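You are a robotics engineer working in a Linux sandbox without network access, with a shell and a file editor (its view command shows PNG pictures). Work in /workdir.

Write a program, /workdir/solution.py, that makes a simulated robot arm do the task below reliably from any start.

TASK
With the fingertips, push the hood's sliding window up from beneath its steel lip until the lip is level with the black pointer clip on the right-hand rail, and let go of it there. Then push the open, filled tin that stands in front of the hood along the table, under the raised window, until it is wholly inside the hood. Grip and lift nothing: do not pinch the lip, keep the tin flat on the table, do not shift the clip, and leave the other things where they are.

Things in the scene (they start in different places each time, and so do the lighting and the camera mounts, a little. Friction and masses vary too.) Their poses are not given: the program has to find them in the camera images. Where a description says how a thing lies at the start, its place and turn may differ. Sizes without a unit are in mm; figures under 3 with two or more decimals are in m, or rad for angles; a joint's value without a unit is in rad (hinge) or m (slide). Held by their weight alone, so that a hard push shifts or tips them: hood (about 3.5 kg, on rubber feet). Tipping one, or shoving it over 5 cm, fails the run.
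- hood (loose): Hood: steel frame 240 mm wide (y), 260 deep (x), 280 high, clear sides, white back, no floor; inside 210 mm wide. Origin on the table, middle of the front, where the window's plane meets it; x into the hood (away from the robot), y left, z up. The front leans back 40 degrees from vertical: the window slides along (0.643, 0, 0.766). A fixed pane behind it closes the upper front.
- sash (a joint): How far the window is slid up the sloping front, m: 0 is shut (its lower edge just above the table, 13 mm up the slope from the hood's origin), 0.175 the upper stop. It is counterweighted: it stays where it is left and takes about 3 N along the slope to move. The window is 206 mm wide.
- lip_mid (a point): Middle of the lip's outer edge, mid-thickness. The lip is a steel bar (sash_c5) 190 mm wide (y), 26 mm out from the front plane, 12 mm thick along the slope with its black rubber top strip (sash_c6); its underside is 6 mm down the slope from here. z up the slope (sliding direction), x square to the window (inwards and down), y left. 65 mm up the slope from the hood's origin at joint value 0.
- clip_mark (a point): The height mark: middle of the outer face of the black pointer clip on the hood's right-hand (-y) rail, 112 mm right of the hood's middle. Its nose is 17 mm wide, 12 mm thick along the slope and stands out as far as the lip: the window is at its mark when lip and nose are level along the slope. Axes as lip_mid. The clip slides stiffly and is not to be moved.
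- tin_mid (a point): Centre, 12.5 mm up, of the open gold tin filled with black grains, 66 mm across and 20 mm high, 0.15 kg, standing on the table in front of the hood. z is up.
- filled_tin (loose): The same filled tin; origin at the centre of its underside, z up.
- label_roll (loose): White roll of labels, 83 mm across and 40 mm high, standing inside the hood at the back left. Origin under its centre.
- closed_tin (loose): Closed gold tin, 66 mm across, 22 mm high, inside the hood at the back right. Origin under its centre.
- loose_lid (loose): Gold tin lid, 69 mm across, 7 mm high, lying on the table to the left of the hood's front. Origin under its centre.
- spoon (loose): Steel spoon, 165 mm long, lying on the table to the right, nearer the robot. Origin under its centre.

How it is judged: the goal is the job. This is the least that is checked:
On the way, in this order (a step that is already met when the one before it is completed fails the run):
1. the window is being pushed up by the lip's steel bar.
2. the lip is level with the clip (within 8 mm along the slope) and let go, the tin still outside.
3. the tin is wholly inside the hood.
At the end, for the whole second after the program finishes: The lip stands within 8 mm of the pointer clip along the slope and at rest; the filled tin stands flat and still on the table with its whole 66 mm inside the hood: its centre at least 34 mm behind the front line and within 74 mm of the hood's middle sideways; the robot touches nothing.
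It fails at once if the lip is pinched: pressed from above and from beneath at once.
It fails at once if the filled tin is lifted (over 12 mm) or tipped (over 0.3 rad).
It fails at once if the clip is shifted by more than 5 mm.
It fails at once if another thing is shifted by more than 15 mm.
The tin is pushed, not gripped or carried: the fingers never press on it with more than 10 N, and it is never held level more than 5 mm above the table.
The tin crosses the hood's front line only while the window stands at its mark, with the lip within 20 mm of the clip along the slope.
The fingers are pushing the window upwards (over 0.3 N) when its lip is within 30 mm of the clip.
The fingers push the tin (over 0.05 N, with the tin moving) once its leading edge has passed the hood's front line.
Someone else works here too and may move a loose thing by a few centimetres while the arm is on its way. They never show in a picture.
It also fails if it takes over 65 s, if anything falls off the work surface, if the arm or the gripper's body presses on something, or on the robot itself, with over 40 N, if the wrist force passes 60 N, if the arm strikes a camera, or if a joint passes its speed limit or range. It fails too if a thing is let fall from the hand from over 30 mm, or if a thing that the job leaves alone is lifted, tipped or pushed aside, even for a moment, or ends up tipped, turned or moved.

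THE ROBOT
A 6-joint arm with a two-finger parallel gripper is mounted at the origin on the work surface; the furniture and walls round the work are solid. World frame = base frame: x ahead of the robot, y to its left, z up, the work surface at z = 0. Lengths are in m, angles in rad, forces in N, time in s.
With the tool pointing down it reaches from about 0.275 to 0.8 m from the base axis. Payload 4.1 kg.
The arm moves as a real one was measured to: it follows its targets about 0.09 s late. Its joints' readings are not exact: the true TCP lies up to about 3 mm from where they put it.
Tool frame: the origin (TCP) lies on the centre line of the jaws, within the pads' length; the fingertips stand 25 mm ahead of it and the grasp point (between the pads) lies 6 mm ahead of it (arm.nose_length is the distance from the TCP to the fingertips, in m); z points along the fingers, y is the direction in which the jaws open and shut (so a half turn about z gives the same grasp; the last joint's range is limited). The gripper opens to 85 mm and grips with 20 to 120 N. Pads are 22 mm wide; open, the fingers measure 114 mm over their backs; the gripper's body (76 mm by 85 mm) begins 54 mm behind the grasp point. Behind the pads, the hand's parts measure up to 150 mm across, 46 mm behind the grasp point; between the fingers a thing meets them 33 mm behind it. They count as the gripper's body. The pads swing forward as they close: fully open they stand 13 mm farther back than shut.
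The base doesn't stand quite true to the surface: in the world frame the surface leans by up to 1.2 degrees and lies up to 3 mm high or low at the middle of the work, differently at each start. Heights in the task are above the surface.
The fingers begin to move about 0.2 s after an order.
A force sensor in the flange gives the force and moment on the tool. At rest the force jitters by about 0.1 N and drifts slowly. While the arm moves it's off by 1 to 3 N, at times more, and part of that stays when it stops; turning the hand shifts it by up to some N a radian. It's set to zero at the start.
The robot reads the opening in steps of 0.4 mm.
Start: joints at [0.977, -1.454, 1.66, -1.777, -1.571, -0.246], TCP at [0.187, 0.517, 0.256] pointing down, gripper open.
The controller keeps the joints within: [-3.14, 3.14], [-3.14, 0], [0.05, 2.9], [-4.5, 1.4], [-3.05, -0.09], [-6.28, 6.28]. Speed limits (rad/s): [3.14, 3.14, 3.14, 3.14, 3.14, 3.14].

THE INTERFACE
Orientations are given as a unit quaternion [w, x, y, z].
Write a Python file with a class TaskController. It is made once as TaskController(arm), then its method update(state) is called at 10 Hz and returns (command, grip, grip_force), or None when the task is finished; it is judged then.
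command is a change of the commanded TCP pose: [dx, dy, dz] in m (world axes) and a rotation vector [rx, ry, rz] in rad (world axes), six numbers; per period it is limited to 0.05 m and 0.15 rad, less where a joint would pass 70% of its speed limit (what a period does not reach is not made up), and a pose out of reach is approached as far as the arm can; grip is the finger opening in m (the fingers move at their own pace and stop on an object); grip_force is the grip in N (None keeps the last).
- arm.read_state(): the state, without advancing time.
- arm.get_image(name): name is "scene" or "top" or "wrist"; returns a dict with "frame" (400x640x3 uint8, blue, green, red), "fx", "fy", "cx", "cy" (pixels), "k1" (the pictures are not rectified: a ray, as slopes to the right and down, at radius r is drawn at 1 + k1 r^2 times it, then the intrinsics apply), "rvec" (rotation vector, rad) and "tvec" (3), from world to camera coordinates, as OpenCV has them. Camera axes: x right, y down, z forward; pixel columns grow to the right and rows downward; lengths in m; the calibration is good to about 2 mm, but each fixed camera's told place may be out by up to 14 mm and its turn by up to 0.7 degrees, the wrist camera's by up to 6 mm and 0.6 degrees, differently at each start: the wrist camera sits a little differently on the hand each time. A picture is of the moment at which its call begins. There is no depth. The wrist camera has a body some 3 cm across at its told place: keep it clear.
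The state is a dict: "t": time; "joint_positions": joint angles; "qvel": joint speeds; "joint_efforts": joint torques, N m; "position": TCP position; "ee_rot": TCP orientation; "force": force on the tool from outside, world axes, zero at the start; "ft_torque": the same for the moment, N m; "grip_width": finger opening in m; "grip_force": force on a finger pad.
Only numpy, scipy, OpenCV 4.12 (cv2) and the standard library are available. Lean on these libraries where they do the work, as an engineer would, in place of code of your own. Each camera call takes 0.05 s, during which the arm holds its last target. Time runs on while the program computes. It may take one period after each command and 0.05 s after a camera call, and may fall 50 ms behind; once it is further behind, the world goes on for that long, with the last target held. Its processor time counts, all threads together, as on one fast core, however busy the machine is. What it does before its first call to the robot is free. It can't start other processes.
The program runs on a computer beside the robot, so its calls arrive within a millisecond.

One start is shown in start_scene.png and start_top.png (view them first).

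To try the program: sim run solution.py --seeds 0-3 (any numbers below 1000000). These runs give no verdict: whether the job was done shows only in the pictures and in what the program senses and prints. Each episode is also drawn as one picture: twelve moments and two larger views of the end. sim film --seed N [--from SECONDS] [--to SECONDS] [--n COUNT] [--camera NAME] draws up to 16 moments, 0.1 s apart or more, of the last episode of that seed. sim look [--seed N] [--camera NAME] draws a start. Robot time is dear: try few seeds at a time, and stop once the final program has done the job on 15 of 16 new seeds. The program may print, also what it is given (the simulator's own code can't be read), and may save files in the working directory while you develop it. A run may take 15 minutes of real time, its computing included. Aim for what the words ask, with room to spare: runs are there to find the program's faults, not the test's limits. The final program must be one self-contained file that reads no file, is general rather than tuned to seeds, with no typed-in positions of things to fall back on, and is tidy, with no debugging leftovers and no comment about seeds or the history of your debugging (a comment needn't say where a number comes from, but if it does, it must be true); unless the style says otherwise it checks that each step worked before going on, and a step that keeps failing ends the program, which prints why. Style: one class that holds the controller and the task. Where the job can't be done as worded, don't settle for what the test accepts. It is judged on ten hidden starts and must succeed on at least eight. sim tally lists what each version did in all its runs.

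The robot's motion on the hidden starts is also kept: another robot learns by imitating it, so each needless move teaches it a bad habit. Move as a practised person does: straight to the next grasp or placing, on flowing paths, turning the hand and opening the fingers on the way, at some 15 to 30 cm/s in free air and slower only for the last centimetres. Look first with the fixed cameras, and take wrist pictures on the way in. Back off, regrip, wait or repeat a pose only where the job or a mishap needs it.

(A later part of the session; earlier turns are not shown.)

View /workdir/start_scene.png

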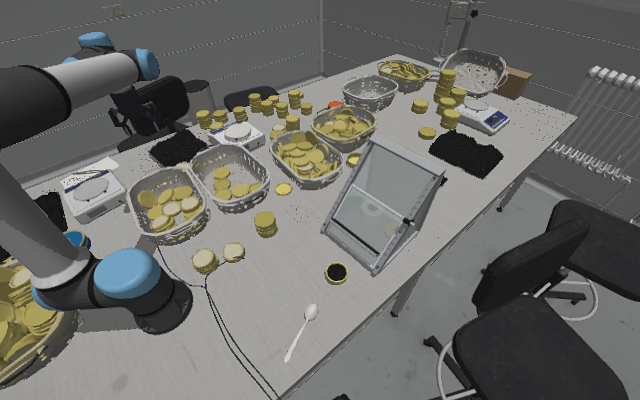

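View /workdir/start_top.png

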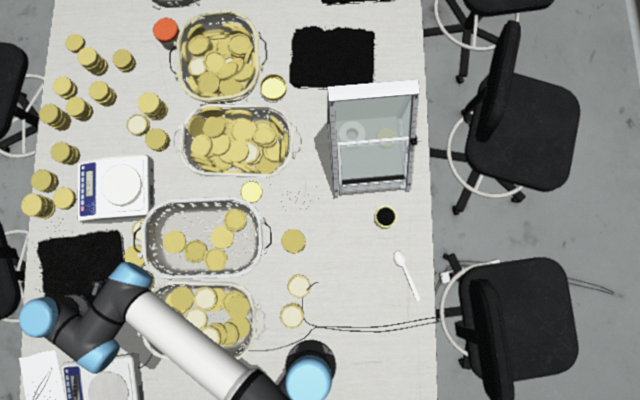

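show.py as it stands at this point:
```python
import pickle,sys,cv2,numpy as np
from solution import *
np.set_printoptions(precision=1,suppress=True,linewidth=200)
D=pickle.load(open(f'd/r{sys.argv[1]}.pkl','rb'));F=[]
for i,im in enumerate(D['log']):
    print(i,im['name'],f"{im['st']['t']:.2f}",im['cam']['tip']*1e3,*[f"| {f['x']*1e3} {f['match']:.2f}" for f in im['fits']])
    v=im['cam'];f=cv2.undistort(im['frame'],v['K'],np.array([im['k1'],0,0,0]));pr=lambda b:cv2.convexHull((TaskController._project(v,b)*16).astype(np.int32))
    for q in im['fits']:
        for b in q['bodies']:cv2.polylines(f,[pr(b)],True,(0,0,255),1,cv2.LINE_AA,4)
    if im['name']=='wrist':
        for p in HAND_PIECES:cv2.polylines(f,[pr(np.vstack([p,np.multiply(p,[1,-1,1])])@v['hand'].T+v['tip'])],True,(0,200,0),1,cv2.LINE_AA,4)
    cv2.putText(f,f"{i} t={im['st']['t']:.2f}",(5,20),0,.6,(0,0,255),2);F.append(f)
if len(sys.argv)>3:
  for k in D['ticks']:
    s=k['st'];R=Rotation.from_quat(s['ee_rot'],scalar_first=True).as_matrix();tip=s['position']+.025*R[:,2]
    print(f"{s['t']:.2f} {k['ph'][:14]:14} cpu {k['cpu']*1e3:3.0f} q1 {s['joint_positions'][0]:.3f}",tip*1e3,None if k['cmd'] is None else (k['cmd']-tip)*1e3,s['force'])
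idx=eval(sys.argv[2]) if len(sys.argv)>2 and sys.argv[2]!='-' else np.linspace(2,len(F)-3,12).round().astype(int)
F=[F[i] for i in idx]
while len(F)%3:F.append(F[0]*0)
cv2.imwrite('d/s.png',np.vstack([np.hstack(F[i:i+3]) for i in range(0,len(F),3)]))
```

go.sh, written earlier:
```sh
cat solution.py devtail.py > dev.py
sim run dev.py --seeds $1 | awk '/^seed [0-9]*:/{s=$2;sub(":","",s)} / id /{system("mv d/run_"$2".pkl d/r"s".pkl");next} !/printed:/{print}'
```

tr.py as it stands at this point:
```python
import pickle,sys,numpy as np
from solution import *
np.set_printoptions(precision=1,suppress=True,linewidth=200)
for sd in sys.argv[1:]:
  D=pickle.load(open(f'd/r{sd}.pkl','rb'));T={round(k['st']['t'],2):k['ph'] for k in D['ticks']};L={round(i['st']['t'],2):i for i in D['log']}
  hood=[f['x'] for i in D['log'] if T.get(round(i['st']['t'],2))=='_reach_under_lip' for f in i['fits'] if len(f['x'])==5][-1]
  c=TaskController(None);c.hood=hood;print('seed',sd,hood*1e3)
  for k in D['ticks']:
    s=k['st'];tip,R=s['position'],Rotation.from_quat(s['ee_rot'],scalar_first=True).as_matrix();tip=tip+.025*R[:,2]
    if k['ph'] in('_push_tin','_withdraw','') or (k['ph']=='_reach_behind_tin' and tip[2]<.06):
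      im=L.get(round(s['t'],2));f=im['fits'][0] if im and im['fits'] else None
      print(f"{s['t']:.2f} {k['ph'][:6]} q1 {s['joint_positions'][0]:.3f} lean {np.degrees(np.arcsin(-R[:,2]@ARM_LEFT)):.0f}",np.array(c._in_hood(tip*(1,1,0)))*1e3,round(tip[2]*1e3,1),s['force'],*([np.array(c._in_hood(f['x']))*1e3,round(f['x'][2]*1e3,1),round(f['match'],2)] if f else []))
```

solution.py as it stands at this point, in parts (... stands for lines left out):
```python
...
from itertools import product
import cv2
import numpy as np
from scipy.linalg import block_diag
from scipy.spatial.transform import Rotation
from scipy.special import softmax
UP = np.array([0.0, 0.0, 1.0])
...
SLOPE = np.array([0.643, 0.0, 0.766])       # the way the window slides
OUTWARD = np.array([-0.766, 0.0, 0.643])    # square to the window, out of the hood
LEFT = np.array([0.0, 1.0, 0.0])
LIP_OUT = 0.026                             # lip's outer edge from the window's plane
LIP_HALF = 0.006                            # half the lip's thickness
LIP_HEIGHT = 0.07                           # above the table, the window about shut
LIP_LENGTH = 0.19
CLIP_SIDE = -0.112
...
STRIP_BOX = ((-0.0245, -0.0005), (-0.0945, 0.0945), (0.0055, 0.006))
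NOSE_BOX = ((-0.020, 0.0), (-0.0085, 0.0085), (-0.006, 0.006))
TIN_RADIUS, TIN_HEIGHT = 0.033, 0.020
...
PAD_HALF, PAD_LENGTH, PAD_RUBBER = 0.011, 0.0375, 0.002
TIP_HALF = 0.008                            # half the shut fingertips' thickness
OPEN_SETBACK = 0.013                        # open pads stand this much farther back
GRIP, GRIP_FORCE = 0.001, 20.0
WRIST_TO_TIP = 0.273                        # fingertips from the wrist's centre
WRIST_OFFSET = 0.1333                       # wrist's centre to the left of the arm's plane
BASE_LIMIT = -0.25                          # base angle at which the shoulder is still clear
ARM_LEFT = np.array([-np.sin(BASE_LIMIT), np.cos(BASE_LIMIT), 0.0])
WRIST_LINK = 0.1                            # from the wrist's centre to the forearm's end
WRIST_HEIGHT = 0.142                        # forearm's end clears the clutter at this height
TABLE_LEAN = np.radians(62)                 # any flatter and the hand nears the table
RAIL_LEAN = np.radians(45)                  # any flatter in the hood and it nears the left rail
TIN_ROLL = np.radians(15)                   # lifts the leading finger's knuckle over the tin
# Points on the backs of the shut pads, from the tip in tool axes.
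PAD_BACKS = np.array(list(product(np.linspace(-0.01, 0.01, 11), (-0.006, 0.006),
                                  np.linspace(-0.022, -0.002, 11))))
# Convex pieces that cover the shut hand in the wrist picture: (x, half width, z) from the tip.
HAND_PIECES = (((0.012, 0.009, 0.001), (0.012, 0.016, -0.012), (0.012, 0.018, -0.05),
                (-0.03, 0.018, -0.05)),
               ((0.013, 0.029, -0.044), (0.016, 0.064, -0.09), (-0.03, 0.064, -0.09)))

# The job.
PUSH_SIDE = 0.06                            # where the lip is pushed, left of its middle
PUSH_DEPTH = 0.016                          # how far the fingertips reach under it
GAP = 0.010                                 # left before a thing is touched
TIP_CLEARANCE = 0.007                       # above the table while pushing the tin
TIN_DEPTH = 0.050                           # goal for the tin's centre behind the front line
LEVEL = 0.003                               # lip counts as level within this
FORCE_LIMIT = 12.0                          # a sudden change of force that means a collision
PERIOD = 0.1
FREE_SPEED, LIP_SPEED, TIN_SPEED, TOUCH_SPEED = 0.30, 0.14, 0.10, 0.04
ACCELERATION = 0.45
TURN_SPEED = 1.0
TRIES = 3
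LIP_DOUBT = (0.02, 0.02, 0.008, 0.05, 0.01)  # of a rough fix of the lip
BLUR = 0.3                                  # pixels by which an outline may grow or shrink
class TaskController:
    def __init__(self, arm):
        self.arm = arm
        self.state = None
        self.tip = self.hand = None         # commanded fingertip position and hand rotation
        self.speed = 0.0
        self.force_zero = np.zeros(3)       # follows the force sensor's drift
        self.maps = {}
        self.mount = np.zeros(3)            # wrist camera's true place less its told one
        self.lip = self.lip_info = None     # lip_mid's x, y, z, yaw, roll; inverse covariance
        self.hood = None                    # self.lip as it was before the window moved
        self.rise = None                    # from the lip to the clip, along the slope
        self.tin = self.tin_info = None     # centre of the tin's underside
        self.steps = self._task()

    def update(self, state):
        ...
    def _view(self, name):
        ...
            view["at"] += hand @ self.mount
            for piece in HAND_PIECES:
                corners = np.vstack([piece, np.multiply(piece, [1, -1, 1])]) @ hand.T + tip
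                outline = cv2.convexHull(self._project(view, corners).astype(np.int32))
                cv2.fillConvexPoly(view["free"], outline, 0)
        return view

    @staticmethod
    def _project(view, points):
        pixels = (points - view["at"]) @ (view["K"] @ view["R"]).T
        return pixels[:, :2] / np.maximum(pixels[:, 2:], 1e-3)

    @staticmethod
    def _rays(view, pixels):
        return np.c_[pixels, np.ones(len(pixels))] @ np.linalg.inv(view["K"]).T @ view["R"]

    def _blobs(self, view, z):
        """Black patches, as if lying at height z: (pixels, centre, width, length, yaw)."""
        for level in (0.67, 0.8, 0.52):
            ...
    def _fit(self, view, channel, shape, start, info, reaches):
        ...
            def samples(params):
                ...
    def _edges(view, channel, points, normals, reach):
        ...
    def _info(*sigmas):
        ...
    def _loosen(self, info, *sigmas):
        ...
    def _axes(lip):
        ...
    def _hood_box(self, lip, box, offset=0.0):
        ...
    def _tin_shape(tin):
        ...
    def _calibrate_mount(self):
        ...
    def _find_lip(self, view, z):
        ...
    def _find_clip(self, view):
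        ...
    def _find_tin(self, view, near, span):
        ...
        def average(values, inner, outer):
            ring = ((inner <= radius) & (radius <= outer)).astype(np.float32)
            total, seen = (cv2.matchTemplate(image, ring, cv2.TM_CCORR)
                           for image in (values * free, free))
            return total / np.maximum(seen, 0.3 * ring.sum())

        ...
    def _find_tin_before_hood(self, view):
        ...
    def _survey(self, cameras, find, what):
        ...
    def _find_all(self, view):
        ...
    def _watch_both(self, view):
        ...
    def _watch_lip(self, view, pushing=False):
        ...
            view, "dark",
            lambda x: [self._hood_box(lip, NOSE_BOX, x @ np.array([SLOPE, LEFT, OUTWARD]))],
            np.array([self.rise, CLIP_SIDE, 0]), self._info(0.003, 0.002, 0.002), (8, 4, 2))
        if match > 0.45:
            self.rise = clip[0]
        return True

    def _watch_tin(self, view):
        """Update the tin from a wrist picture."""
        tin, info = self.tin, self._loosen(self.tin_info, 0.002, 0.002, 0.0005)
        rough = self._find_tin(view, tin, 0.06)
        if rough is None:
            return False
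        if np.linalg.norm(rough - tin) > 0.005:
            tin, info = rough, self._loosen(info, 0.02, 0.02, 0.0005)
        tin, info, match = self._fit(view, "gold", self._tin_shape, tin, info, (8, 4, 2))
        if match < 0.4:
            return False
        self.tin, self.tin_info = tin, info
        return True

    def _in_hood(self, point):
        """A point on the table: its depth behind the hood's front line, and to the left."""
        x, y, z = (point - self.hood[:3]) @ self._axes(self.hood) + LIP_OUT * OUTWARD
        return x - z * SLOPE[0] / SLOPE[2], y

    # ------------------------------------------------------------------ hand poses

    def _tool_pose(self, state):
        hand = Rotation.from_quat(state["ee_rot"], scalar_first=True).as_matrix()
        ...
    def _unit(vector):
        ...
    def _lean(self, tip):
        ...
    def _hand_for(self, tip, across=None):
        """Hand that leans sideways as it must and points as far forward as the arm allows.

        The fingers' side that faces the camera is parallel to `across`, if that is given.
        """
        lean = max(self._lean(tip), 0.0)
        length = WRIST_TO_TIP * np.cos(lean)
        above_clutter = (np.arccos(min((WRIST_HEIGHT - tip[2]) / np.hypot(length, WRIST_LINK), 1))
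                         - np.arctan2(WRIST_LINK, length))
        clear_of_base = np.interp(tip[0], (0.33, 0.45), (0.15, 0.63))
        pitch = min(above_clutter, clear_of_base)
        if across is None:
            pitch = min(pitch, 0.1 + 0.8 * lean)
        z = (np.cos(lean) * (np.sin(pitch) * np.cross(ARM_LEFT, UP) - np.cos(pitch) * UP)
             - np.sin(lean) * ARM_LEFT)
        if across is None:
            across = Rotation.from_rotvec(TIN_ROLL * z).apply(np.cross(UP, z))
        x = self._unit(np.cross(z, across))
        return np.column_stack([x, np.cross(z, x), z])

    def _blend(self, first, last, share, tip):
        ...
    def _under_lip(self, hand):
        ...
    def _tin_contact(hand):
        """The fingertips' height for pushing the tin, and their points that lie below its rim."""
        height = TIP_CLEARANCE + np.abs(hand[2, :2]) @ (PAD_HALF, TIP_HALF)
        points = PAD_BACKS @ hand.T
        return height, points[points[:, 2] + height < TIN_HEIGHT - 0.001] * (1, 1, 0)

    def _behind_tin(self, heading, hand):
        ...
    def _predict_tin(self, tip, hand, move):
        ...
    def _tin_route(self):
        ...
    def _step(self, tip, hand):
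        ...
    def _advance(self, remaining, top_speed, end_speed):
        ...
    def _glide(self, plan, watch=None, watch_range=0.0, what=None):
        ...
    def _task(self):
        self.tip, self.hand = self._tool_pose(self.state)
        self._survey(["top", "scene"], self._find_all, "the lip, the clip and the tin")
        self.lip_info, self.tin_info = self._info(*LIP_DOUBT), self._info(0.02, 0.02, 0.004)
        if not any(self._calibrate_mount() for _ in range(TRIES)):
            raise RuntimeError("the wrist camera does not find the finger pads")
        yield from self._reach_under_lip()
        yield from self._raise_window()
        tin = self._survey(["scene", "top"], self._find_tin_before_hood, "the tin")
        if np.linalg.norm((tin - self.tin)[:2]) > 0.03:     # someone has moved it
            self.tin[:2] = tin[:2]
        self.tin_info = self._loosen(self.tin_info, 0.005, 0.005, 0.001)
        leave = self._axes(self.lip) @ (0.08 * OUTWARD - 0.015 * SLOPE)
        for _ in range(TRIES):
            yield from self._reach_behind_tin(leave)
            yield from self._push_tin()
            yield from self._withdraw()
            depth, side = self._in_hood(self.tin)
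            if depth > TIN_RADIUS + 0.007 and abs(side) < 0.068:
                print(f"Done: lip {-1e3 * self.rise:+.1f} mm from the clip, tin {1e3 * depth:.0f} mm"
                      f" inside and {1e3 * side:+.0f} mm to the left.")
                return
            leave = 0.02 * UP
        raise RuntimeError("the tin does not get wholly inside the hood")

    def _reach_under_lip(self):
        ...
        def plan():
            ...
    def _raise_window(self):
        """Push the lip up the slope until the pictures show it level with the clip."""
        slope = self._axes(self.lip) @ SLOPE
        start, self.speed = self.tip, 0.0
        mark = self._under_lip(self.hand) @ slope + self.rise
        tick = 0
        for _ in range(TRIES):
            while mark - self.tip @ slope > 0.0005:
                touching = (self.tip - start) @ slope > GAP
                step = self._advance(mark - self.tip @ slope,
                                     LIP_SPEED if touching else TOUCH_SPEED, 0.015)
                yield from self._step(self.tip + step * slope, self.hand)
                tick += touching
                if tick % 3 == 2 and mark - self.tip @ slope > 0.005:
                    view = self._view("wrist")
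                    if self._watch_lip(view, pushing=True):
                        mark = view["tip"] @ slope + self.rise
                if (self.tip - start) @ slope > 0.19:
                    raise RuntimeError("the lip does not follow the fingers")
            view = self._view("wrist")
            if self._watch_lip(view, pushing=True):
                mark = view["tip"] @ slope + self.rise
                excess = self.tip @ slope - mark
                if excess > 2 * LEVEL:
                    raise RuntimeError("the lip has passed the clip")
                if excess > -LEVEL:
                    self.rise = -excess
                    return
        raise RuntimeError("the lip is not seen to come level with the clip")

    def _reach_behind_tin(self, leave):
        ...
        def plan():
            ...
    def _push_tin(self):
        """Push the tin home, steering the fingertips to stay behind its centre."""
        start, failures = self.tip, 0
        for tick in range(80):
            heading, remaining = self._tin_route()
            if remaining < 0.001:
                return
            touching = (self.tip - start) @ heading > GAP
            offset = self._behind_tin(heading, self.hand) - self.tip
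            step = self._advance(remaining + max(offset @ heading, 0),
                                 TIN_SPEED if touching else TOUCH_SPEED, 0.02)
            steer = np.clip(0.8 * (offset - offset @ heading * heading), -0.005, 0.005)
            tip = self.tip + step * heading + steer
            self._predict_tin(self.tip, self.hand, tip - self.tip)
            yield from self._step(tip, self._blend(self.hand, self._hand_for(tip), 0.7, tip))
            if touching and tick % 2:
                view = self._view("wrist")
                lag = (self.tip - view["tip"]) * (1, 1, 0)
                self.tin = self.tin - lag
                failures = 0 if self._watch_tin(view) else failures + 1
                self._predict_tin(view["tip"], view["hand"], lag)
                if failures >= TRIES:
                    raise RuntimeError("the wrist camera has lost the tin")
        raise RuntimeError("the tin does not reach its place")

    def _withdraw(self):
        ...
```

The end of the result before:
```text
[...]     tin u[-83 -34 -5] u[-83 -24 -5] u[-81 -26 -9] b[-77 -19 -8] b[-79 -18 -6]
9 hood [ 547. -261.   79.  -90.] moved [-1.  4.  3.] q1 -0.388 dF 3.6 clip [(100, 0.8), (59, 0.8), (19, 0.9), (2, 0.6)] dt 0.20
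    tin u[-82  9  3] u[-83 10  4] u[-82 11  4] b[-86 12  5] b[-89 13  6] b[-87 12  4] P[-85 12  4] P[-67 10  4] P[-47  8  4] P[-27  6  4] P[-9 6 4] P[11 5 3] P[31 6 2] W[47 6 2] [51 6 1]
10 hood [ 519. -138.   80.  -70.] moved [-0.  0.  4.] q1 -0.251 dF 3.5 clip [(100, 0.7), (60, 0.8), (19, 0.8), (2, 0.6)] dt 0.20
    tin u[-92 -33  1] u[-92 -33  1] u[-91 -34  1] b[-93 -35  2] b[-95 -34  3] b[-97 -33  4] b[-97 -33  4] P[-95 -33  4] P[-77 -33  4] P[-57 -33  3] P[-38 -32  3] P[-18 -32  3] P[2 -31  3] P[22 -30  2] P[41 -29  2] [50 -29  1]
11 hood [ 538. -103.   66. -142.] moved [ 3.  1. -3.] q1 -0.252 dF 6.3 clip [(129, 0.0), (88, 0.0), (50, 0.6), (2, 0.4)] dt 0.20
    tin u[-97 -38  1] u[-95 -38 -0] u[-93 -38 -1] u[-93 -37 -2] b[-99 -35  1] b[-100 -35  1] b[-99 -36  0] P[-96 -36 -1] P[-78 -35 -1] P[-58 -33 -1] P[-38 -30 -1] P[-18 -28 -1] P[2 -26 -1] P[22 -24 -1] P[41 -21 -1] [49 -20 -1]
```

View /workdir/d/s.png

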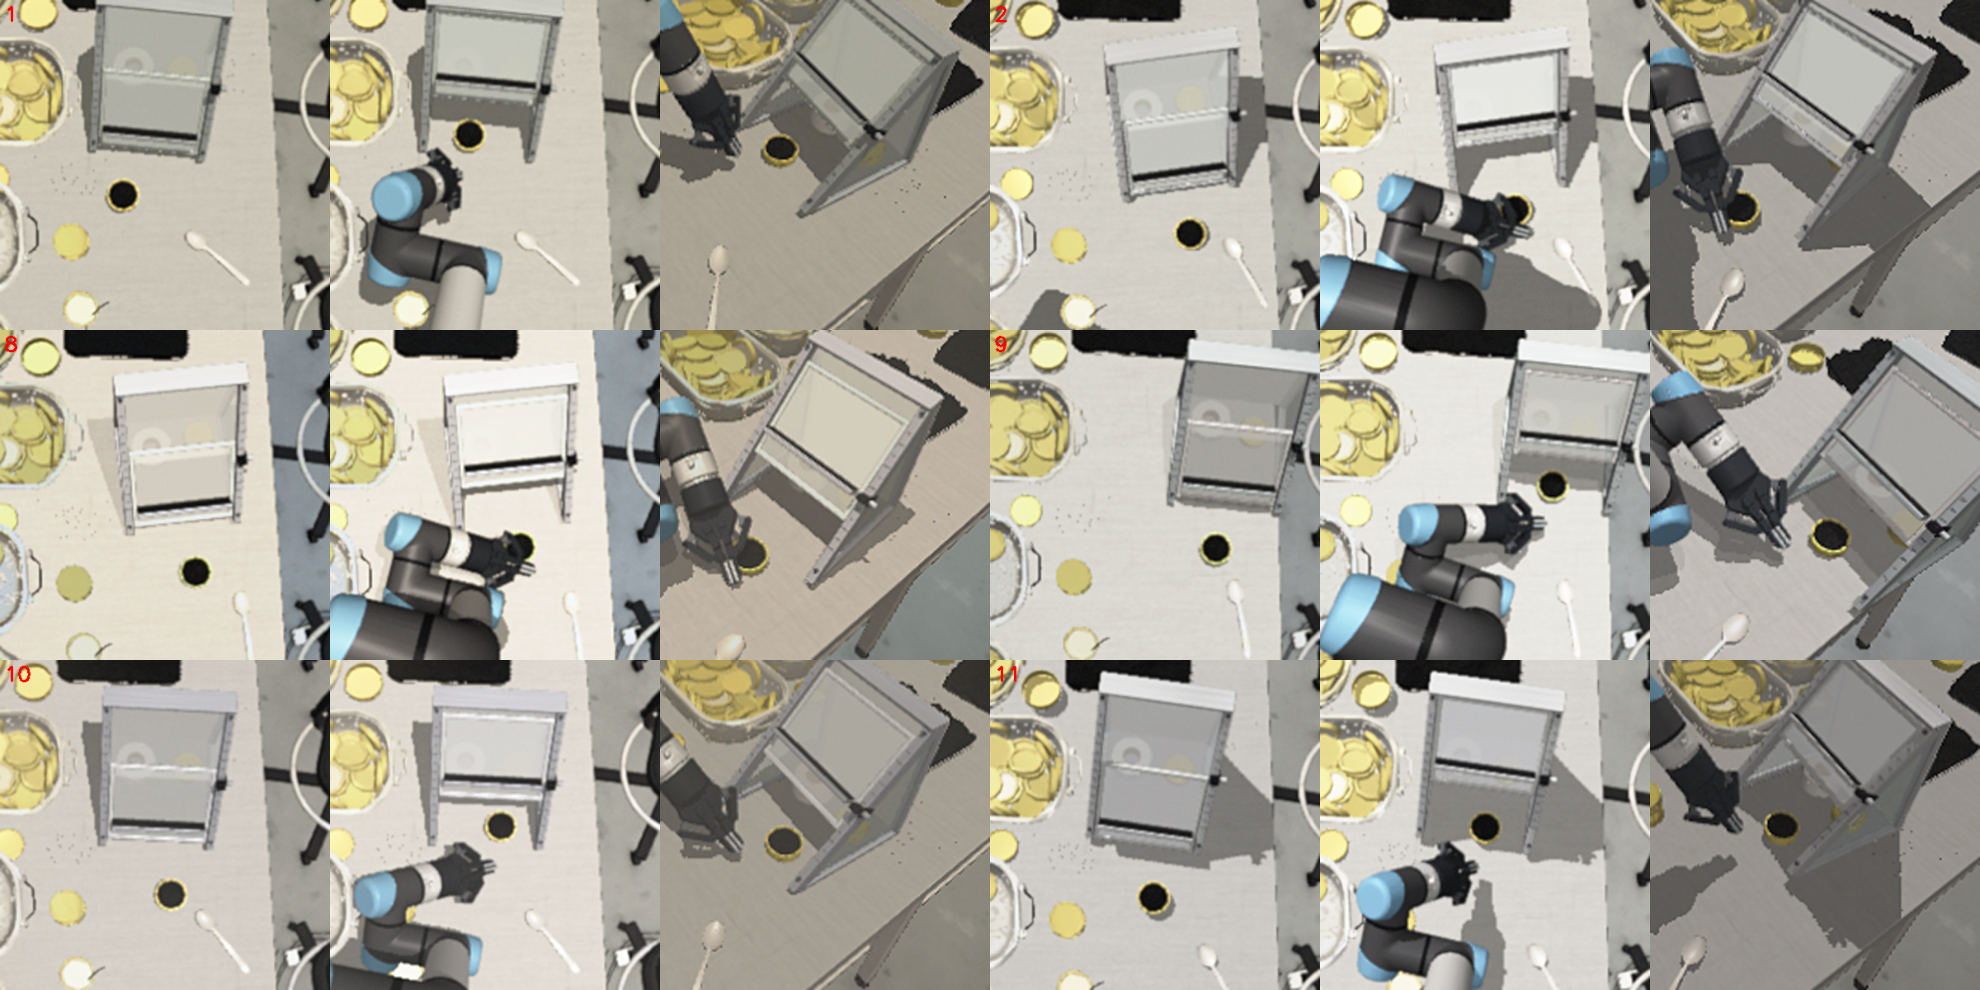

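```bash
cd /workdir; python3 - <<'E'
s=open('solution.py').read()
def rep(a,b):
    global s
    assert s.count(a)==1,(s.count(a),a); s=s.replace(a,b)
def between(a,b,new):
    global s
    i=s.index(a);j=s.index(b,i);s=s[:i]+new+s[j:]
rep("np.linspace(-0.022, -0.002, 11)","np.linspace(-0.008, -0.002, 4)")
between("    def _watch_tin(","    def _in_hood",'''    def _watch_tin(self, view):
        """Update the tin from a wrist picture; its height only from a near and open view."""
        rough = self._find_tin(view, self.tin, 0.06)
        if rough is None:
            return False
        tin, _, match = self._fit(view, "gold", self._tin_shape, rough,
                                  self._info(0.003, 0.003, 1e-5), (8, 4, 2))
        if match < 0.3:
            return False
        if match > 0.7 and np.linalg.norm(tin - view["at"]) < 0.28:
            free, _, match = self._fit(view, "gold", self._tin_shape, tin,
                                       self._info(0.005, 0.005, 0.002), (3, 2))
            if match > 0.8:
                tin = (tin + free) / 2
        self.tin = tin
        return True

''')
rep("0.3 * ring.sum()","0.25 * ring.sum()")
rep("self.tin = self.tin_info = None     #","self.tin = None                     #")
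rep("self.lip_info, self.tin_info = self._info(*LIP_DOUBT), self._info(0.02, 0.02, 0.004)","self.lip_info = self._info(*LIP_DOUBT)")
rep("        self.tin_info = self._loosen(self.tin_info, 0.005, 0.005, 0.001)\n","")
rep("TIP_CLEARANCE = 0.007","TIP_CLEARANCE = 0.007")
open('solution.py','w').write(s)
import pickle,numpy as np
np.set_printoptions(precision=1,suppress=True)
for sd in(3,11,2):
    T=pickle.load(open(f'd/r{sd}.pkl','rb'))['ticks'];f=np.array([k['st']['force'] for k in T]);d=np.linalg.norm(np.diff(f,axis=0),axis=1)
    for i in np.where(d>3.5)[0]:print(sd,T[i+1]['st']['t'],T[i+1]['ph'],f[i],f[i+1],f[i+2])
E
bash go.sh 2; bash go.sh 8; bash go.sh 4-5; python3 sm.py 2 8 4 5; python3 tr.py 8
```

```text
3 4.05 _raise_window [-3.3 -1.5 -1.8] [-7.1 -1.5  0.6] [-8.8 -0.9  1.8]
3 5.3 _reach_behind_tin [-6.5 -2.5  2.7] [ 0.3 -1.5 -0.3] [ 0.8 -1.6  0.5]
11 3.75 _raise_window [-3.8  3.2 -1.7] [-6.9  3.7 -4.5] [-8.4  4.3 -2.9]
11 5.2 _reach_behind_tin [-8.8  5.2 -0.7] [-3.2  2.9 -2.2] [-3.   2.8 -2. ]
2 5.2 _reach_behind_tin [-5.3 -4.3 -0.8] [-2.  -0.1 -0.2] [-1.7 -0.  -0. ]
seed 2: ran (11.75 s)
  peaks (forces smoothed over 0.04 s; joint_speed as a share of its limit): {'wrist_N': 6.71, 'joint_speed': 0.42}
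    Done: lip +1.0 mm from the clip, tin 49 mm inside and -28 mm to the left.
seed 2 drawn, picture: /workdir/pics/film_58_2.png
1 run
seed 8: ran (10.0 s)
  peaks (forces smoothed over 0.04 s; joint_speed as a share of its limit): {'wrist_N': 4.38, 'joint_speed': 0.39}
    Stopped at 8.6 s: the wrist camera has lost the tin
seed 8 drawn, picture: /workdir/pics/film_59_8.png
1 run
seed 4: ran (11.7 s)
  peaks (forces smoothed over 0.04 s; joint_speed as a share of its limit): {'wrist_N': 4.51, 'joint_speed': 0.34}
    Done: lip -0.9 mm from the clip, tin 50 mm inside and -27 mm to the left.
seed 5: ran (11.75 s)
  peaks (forces smoothed over 0.04 s; joint_speed as a share of its limit): {'wrist_N': 4.33, 'joint_speed': 0.33}
    Done: lip +0.1 mm from the clip, tin 48 mm inside and -39 mm to the left.
seed 4 drawn, picture: /workdir/pics/film_61_4.png
seed 5 drawn, picture: /workdir/pics/film_61_5.png
2 run
2 hood [ 495. -179.   74.  110.] moved [1. 2. 0.] q1 -0.313 dF 5.4 clip [(115, 0.7), (75, 0.8), (33, 0.9), (1, 0.6)] dt 0.20
    tin u[-81 -7  0] u[-81 -6  0] u[-80 -6  0] u[-79 -5  0] b[-81 -6  0] b[-82 -5  0] b[-82 -5  0] P[-61 -7  0] P[-40 -11  0] P[-20 -16  0] P[4 -21  0] P[29 -25  0] [48 -27 -0]
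8 hood [ 504. -175.   80.   81.] moved [ 2.  2. -0.] q1 -0.295 dF 3.8 clip [(92, 0.7), (52, 0.9), (4, 0.8)] dt 0.20
    tin u[-86 -22  0] u[-86 -17  0] u[-86 -17  0] b[-85 -13  0] b[-85 -13  0] b[-85 -13  0]
4 hood [ 581. -122.   68.   44.] moved [ 2. -4. -2.] q1 -0.251 dF 3.9 clip [(105, 0.5), (65, 0.4), (24, 0.4), (5, 0.5), (465, 0.9), (465, 1.0), (464, 1.0)] dt 0.20
    tin u[-93 -15  0] u[-92 -16  0] u[-92 -14  0] b[-93 -13  0] b[-94 -12  1] b[-95 -11  2] P[-89 -12  3] P[-72 -13  3] P[-53 -17  3] P[-35 -20  3] P[-16 -24  3] P[4 -26  3] P[25 -27  3] W[43 -28  3] [48 -27  3]
5 hood [ 581. -129.   63.  -69.] moved [ 2. -1.  0.] q1 -0.251 dF 4.2 clip [(109, 0.0), (72, 0.6), (30, 0.4), (2, 0.3), (472, 1.0), (471, 0.9), (471, 0.8)] dt 0.20
    tin u[-88 -42  0] u[-88 -42  0] u[-87 -42  0] u[-86 -42  0] b[-88 -44  0] b[-88 -43  0] b[-90 -43  0] b[-90 -43  1] P[-88 -43  0] P[-70 -43  0] P[-51 -43  0] P[-31 -43  0] P[-11 -42  0] P[9 -42  0] P[29 -40  0] W[46 -39  0] [48 -39  0]
seed 8 [ 504.3 -175.3   80.4   80.9   -9. ]
7.10 _reach q1 -0.191 lean 62 [-123.3   11.7] 54.6 [ 5.5  9.9 -4.5]
7.20 _reach q1 -0.212 lean 62 [-128.5    5.1] 46.2 [ 5.3  8.9 -5. ] [-85.4 -13.2] 0.0 0.57
7.35 _reach q1 -0.240 lean 62 [-133.6   -4. ] 36.4 [ 5.9  9.  -5.1]
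7.45 _reach q1 -0.263 lean 62 [-136.4  -12. ] 28.7 [ 6.2  8.5 -5.3]
7.55 _reach q1 -0.283 lean 62 [-138.1  -19.1] 22.4 [ 6.7  7.8 -4.8]
7.65 _push_ q1 -0.294 lean 62 [-138.8  -23. ] 18.9 [ 6.4  8.2 -5.1]
7.75 _push_ q1 -0.295 lean 62 [-137.8  -23.7] 18.1 [ 6.3  8.2 -4.9]
7.85 _push_ q1 -0.291 lean 62 [-134.2  -23.5] 18.1 [ 6.   8.1 -4.9]
7.95 _push_ q1 -0.286 lean 62 [-130.3  -23.1] 18.2 [ 5.8  7.6 -5. ]
8.05 _push_ q1 -0.280 lean 62 [-125.1  -22.6] 18.1 [ 5.4  7.7 -4.9]
8.20 _push_ q1 -0.270 lean 62 [-116.  -22.] 18.1 [ 4.8  7.  -4.6]
8.30 _push_ q1 -0.261 lean 62 [-106.8  -21.6] 18.1 [ 6.1  7.7 -4.8]
8.45 _push_ q1 -0.253 lean 62 [-95.9 -21.2] 18.2 [ 4.9  8.2 -5.2]
8.55  q1 -0.249 lean 61 [-86.7 -20.9] 18.1 [ 5.9  8.  -5. ]
```

```bash
cd /workdir; python3 show.py 8 "range(len(F)-11,len(F)-2)" >/dev/null
```

View /workdir/d/s.png

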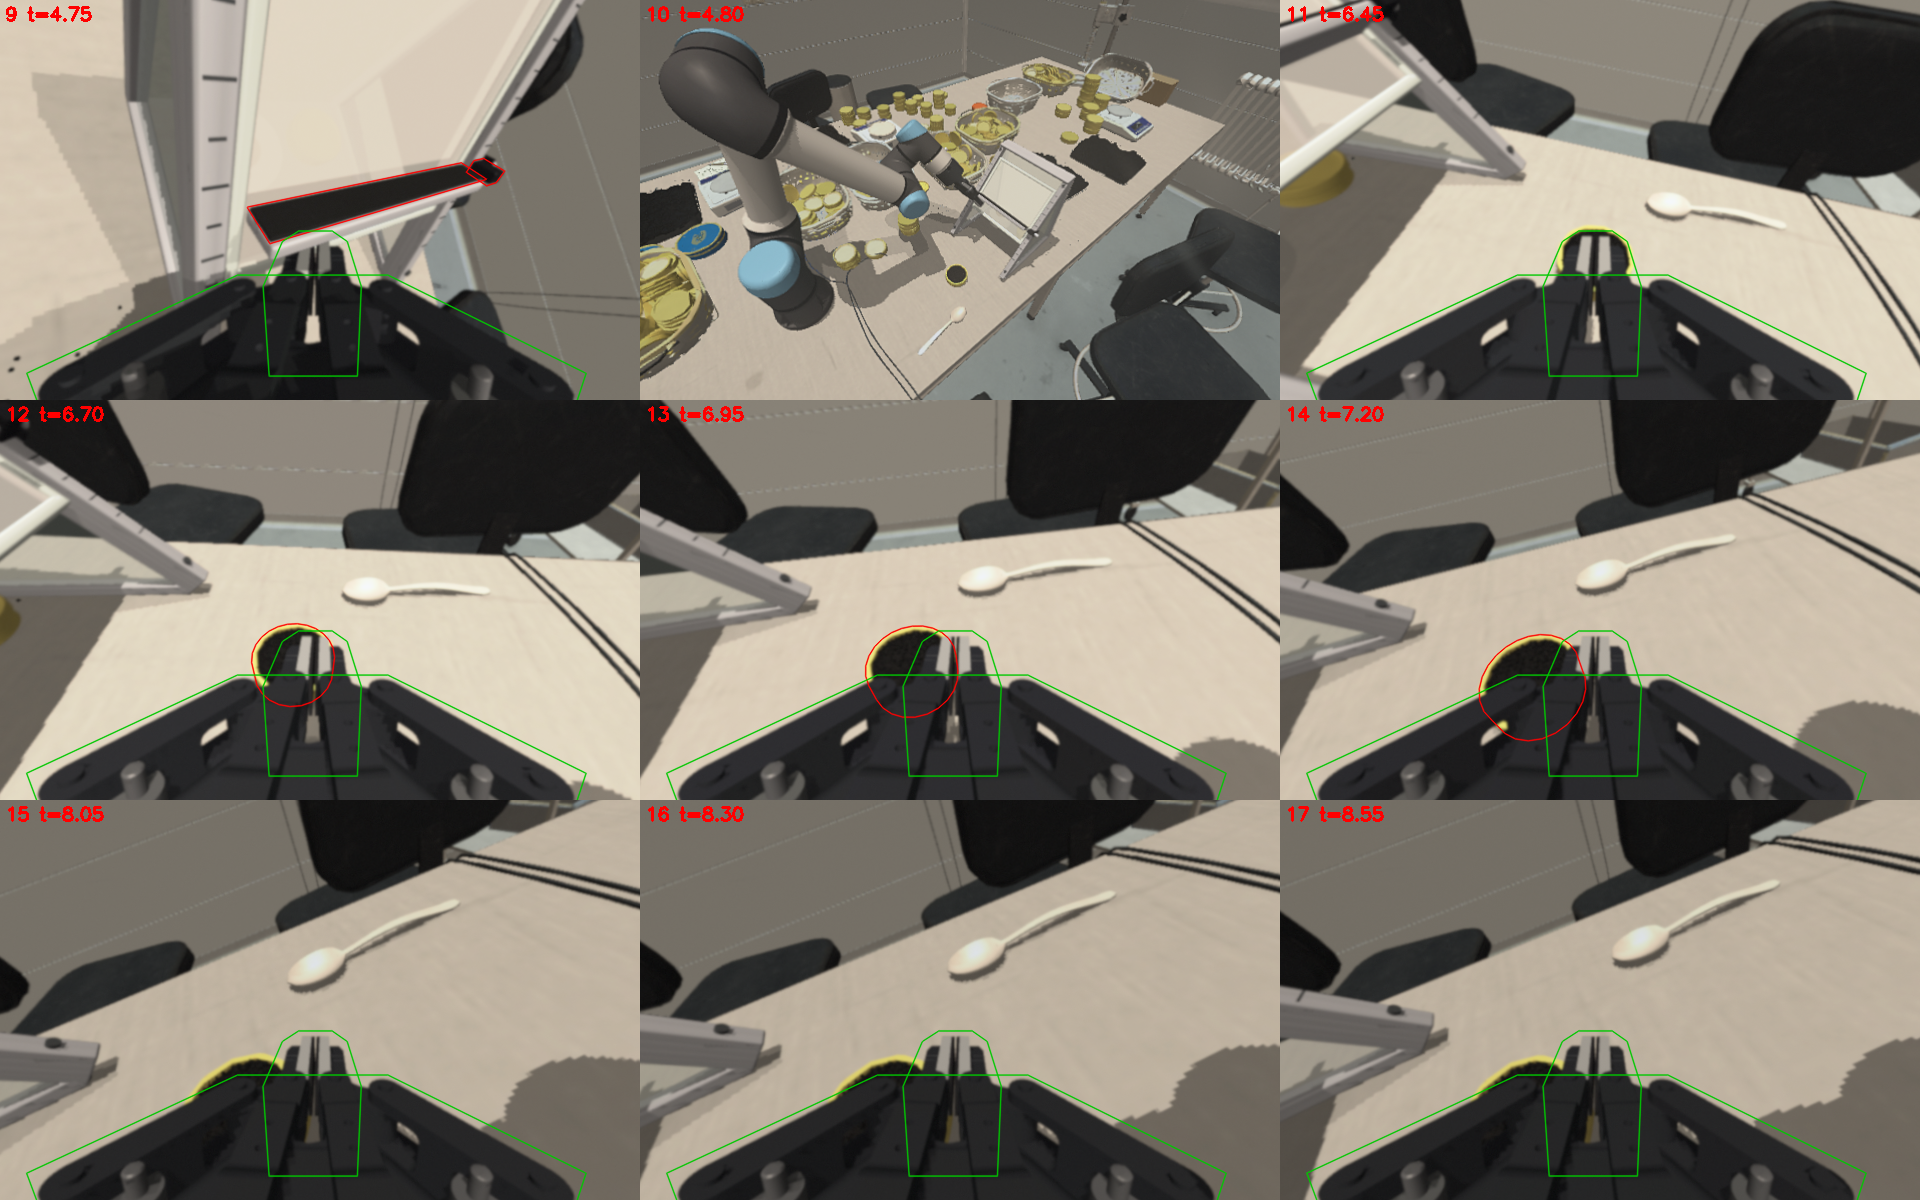

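```bash
cd /workdir; python3 - <<'E'
s=open('solution.py').read()
def rep(a,b):
    global s
    assert s.count(a)==1,(s.count(a),a); s=s.replace(a,b)
def between(a,b,new):
    global s
    i=s.index(a);j=s.index(b,i);s=s[:i]+new+s[j:]
rep("TIN_ROLL = np.radians(15)                   # lifts the leading finger's knuckle over the tin\n","")
rep("""        if across is None:
            across = Rotation.from_rotvec(TIN_ROLL * z).apply(np.cross(UP, z))
""","""        if across is None:
            # Rolling lifts the leading knuckle from the rail, but hides the tin on a flat hand.
            roll = np.interp(lean, (RAIL_LEAN, TABLE_LEAN), (0.26, 0.03))
            across = Rotation.from_rotvec(roll * z).apply(np.cross(UP, z))
""")
rep('''    def _watch_tin(self, view):''','''    def _watch_tin(self, view, pushing=False):''')
rep("""        if rough is None:
            return False
        tin, _, match = self._fit(view, "gold", self._tin_shape, rough,
""","""        if rough is None and not pushing:
            return False
        tin, _, match = self._fit(view, "gold", self._tin_shape,
                                  self.tin if rough is None else rough,
""")
rep("        if match < 0.3:","        if match < 0.25:")
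rep("""    @staticmethod
    def _tin_contact(hand):""","""    def _tin_contact(self, hand):""")
rep("TIN_HEIGHT - 0.001] * (1, 1, 0)","TIN_HEIGHT - 0.001] * (1, 1, 0) + self.skew")
rep("        self.steps =","        self.skew = np.zeros(3)             # where the tin is really pushed, less where expected\n        self.steps =")
between("                self.tin = self.tin - lag\n",'                self._predict_tin(view','''                self.tin = expected = self.tin - lag
                failures = 0 if self._watch_tin(view, pushing=True) else failures + 1
                sideways = np.cross(UP, heading)
                drift = (self.tin - expected) @ sideways
                self.skew = sideways * np.clip(self.skew @ sideways - 0.6 * drift, -0.007, 0.007)
''')
rep("FORCE_LIMIT = 12.0","FORCE_LIMIT = 14.0")
rep("PUSH_DEPTH = 0.016","PUSH_DEPTH = 0.017")
rep("""                yield from self._step(self.tip + step * slope, self.hand)
""","""                yield from self._step(self.tip + step * (slope + ease), self.hand)
""")
rep("""        start, self.speed = self.tip, 0.0
        mark""","""        ease = 0.015 * self._axes(self.lip) @ OUTWARD   # so that friction does not press the hood
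        start, self.speed = self.tip, 0.0
        mark""")
open('solution.py','w').write(s)
E
bash go.sh 2-3; bash go.sh 8-9;  python3 sm.py 2 3 8 9; python3 tr.py 2 8
```

```text
seed 2: ran (11.8 s)
  peaks (forces smoothed over 0.04 s; joint_speed as a share of its limit): {'wrist_N': 4.72, 'joint_speed': 0.42}
    Done: lip +0.6 mm from the clip, tin 49 mm inside and -9 mm to the left.
seed 3: ran (11.75 s)
  peaks (forces smoothed over 0.04 s; joint_speed as a share of its limit): {'wrist_N': 7.36, 'joint_speed': 0.34}
    Done: lip +0.1 mm from the clip, tin 49 mm inside and -32 mm to the left.
seed 2 drawn, picture: /workdir/pics/film_63_2.png
seed 3 drawn, picture: /workdir/pics/film_63_3.png
2 run
seed 8: ran (11.45 s)
  peaks (forces smoothed over 0.04 s; joint_speed as a share of its limit): {'wrist_N': 4.41, 'joint_speed': 0.39}
    Done: lip -0.5 mm from the clip, tin 48 mm inside and -7 mm to the left.
seed 9: ran (11.55 s)
  peaks (forces smoothed over 0.04 s; joint_speed as a share of its limit): {'wrist_N': 4.52, 'joint_speed': 0.42}
    Done: lip +0.6 mm from the clip, tin 51 mm inside and -6 mm to the left.
seed 8 drawn, picture: /workdir/pics/film_65_8.png
seed 9 drawn, picture: /workdir/pics/film_65_9.png
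2 run
2 hood [ 495. -179.   74.  110.] moved [1. 2. 0.] q1 -0.301 dF 3.3 clip [(115, 0.7), (75, 0.8), (33, 0.9), (2, 0.6), (387, 0.8), (386, 0.7)] dt 0.20
    tin u[-81 -7  0] u[-81 -6  0] u[-80 -6  0] u[-79 -5  0] b[-81 -6  0] b[-82 -6  0] b[-82 -6  0] P[-73 -5  0] P[-55 -4  0] P[-35 -3  0] P[-18 -3  0] P[-0 -3 0] P[19 -6 0] P[39 -8 0] [48 -8 0]
3 hood [ 582. -129.   65.   27.] moved [ 4. -6. -2.] q1 -0.251 dF 5.9 clip [(113, 0.1), (72, 0.5), (31, 0.4), (1, 0.3), (480, 0.9), (479, 0.9), (479, 1.0)] dt 0.20
    tin u[-85 -29 -0] u[-84 -29 -0] u[-83 -30 -0] u[-82 -30 -0] b[-83 -32 -0] b[-84 -32 -0] b[-84 -32 -0] P[-81 -33 -1] P[-63 -33 -1] P[-43 -34 -1] P[-23 -35 -1] P[-3 -35 -1] P[17 -35 -1] P[37 -34 -1] [49 -32 -1]
8 hood [ 504. -175.   80.   80.] moved [2. 2. 0.] q1 -0.325 dF 3.9 clip [(92, 0.8), (52, 0.9), (5, 0.7), (387, 0.7), (387, 0.7), (386, 0.7)] dt 0.20
    tin u[-87 -21  0] u[-86 -16  0] u[-86 -16  0] b[-85 -13  0] b[-85 -13  0] b[-85 -13  0] P[-72 -14  0] P[-54 -15  0] P[-33 -18  0] P[-13 -21  0] P[8 -21  0] P[27 -18  0] P[42 -12  0] [48 -7 0]
9 hood [ 546. -258.   82.  -92.] moved [  1. -25.  -5.] q1 -0.435 dF 3.6 clip [(98, 0.8), (58, 0.8), (18, 0.9), (2, 0.6), (433, 0.8)] dt 0.20
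    tin u[-77  2  0] u[-77  3  0] u[-77  2  0] b[-79  5  0] b[-79  5  0] P[-67  4  0] P[-49  2  0] P[-28 -1  0] P[-8 -5 0] P[12 -8 0] P[32 -8 0] W[49 -7 0] [51 -6 0]
seed 2 [ 494.9 -179.4   73.8  110.2   -0.8]
7.10 _reach q1 -0.184 lean 61 [-112.8   20.6] 58.2 [-2.9  2.1  0.4] [-81.7  -5.7] 0.0 0.76
7.25 _reach q1 -0.212 lean 62 [-121.4   11.9] 46.7 [-3.3  2.2  0.8]
7.35 _reach q1 -0.237 lean 62 [-126.7    3.6] 37.1 [-3.8  2.6 -0.3] [-81.8  -5.5] 0.0 0.71
7.50 _reach q1 -0.266 lean 62 [-131.2   -6.2] 26.7 [-2.7  2.4 -0.1]
7.60 _reach q1 -0.283 lean 62 [-132.9  -12.3] 21.0 [-2.6  1.7 -0.1]
7.70 _push_ q1 -0.293 lean 62 [-133.8  -15.9] 17.6 [-2.8  1.8 -1.1]
7.80 _push_ q1 -0.294 lean 62 [-132.8  -16.6] 16.9 [-3.6  1.9 -0.5]
7.90 _push_ q1 -0.289 lean 62 [-129.2  -16.4] 16.9 [-4.   1.3 -0.7]
8.00 _push_ q1 -0.285 lean 62 [-125.3  -16.1] 16.9 [-3.7  1.4 -0.1]
8.10 _push_ q1 -0.278 lean 62 [-120.1  -15.6] 16.9 [-4.   1.2  0.6] [-73.4  -5. ] 0.0 0.58
8.25 _push_ q1 -0.268 lean 62 [-111.   -14.9] 16.9 [-4.8  1.7 -0.1]
8.35 _push_ q1 -0.258 lean 62 [-101.8  -14.3] 16.9 [-4.   1.8  0. ] [-55.  -4.] 0.0 0.58
8.50 _push_ q1 -0.250 lean 61 [-90.9 -13.6] 16.9 [-4.   0.9 -0.9]
8.60 _push_ q1 -0.248 lean 60 [-81.8 -13.3] 16.8 [-3.4  1.4 -1.1] [-35.4  -3.3] 0.0 0.59
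8.75 _push_ q1 -0.247 lean 59 [-71.  -13.3] 16.9 [-4.   1.4 -0.9]
8.85 _push_ q1 -0.247 lean 58 [-61.6 -13.6] 16.9 [-4.5  1.5  0.1] [-17.7  -3. ] 0.0 0.58
9.00 _push_ q1 -0.248 lean 56 [-50.7 -13.9] 16.9 [-5.1  1.5 -0.5]
9.10 _push_ q1 -0.252 lean 54 [-41.3 -14.2] 16.8 [-3.9  1.4 -0.9] [-0.  -3.4] 0.0 0.57
9.25 _push_ q1 -0.258 lean 52 [-30.4 -14.7] 16.8 [-3.8  2.  -1.5]
9.35 _push_ q1 -0.267 lean 50 [-20.9 -15.8] 16.7 [-3.4  1.7 -0.5] [19.1 -5.5] 0.0 0.6
9.50 _push_ q1 -0.279 lean 48 [ -9.7 -17.4] 16.7 [-4.3  1.2 -1.8]
9.60 _push_ q1 -0.289 lean 46 [ -0.5 -19.9] 16.8 [-3.9  0.4 -1.4] [38.8 -7.6] 0.0 0.59
9.75 _withd q1 -0.294 lean 45 [  8.  -22.2] 16.9 [-4.   1.5 -1.1]
9.85 _withd q1 -0.299 lean 45 [  9.8 -24.7] 17.0 [-2.9  1.2 -0.9]
9.95 _withd q1 -0.301 lean 46 [  5.1 -24.5] 17.5 [-2.5  1.  -1. ]
10.05 _withd q1 -0.296 lean 46 [ -3.9 -22. ] 19.6 [-2.4  0.8 -0.4]
10.15 _withd q1 -0.280 lean 48 [-14.6 -16.4] 23.9 [-3.3  0.7 -1.4]
10.25 _withd q1 -0.261 lean 50 [-22.9  -9.5] 29.2 [-3.1  0.5 -1.2]
10.35  q1 -0.252 lean 50 [-27.7  -4.4] 33.4 [-3.2  1.4 -1.2] [47.9 -8.1] 0.0 0.82
seed 8 [ 504.3 -175.2   80.5   80.5   -9.1]
6.90 _reach q1 -0.193 lean 61 [-121.    11.5] 53.9 [ 4.5  9.6 -4.4]
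7.00 _reach q1 -0.216 lean 62 [-126.9    3.7] 44.6 [ 5.1  9.6 -4.9] [-85.2 -13.2] 0.0 0.71
7.15 _reach q1 -0.246 lean 62 [-132.4   -6.4] 33.6 [ 5.   9.5 -4.3]
7.25 _reach q1 -0.269 lean 62 [-134.9  -14.7] 25.8 [ 5.4  8.2 -6.2]
7.35 _push_ q1 -0.286 lean 62 [-136.4  -21.1] 20.0 [ 5.4  8.2 -5.9]
7.45 _push_ q1 -0.293 lean 62 [-135.9  -24.1] 17.2 [ 5.1  8.4 -5.6]
7.55 _push_ q1 -0.290 lean 62 [-132.3  -24.3] 16.8 [ 4.8  8.2 -4.7]
7.65 _push_ q1 -0.286 lean 62 [-128.3  -23.9] 16.9 [ 4.5  8.6 -5.2]
7.75 _push_ q1 -0.280 lean 62 [-123.1  -23.5] 16.8 [ 4.6  8.3 -5.1] [-72.5 -13.8] 0.0 0.6
7.90 _push_ q1 -0.271 lean 62 [-114.   -23.3] 16.8 [ 4.   8.3 -5.8]
8.00 _push_ q1 -0.265 lean 62 [-104.6  -24.3] 16.9 [ 4.5  8.4 -5.2] [-54.  -15.4] 0.0 0.61
8.15 _push_ q1 -0.259 lean 62 [-93.5 -25.6] 16.9 [ 3.7  8.2 -5.3]
8.25 _push_ q1 -0.258 lean 62 [-83.7 -28. ] 16.9 [ 4.6  8.2 -5.9] [-33.3 -18.3] 0.0 0.62
8.40 _push_ q1 -0.260 lean 61 [-72.1 -30.3] 16.8 [ 4.7  8.7 -6. ]
8.50 _push_ q1 -0.268 lean 59 [-61.6 -33. ] 16.6 [ 4.4  8.8 -6.1] [-12.6 -20.6] 0.0 0.6
8.65 _push_ q1 -0.280 lean 56 [-48.8 -35.8] 16.6 [ 4.2  9.4 -5.5]
8.75 _push_ q1 -0.291 lean 54 [-37.7 -38. ] 16.5 [ 4.2  9.8 -5. ] [  8.4 -20.8] 0.0 0.54
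8.90 _push_ q1 -0.305 lean 51 [-24.9 -40.5] 16.6 [ 4.7  9.9 -5.4]
9.00 _push_ q1 -0.317 lean 49 [-14.8 -42.1] 16.6 [ 4.5  8.6 -4.6] [ 26.7 -18.4] 0.0 0.44
9.15 _push_ q1 -0.325 lean 47 [ -3.8 -41.8] 16.8 [ 4.   8.8 -4.4]
9.25 _push_ q1 -0.322 lean 46 [  4.4 -39.5] 16.8 [ 3.1  9.8 -4.4] [ 41.7 -12.1] 0.0 0.4
9.40 _withd q1 -0.314 lean 45 [ 10.6 -36.3] 16.9 [ 5.   8.5 -4.4]
9.50 _withd q1 -0.307 lean 45 [ 10.1 -32.8] 17.0 [ 4.7 10.1 -4.3]
9.60 _withd q1 -0.307 lean 46 [  5.1 -31.6] 17.5 [ 6.   9.4 -4.1]
9.70 _withd q1 -0.301 lean 47 [ -4.1 -29.1] 19.5 [ 5.   8.4 -4.7]
9.80 _withd q1 -0.284 lean 48 [-15.  -23.6] 23.7 [ 5.5  8.6 -4.3]
9.90 _withd q1 -0.263 lean 50 [-23.6 -16.8] 29.1 [ 5.6  8.9 -4.9]
10.00  q1 -0.253 lean 50 [-28.6 -11.6] 33.3 [ 5.1  9.1 -5.2] [47.6 -6.7] 0.0 0.68
```

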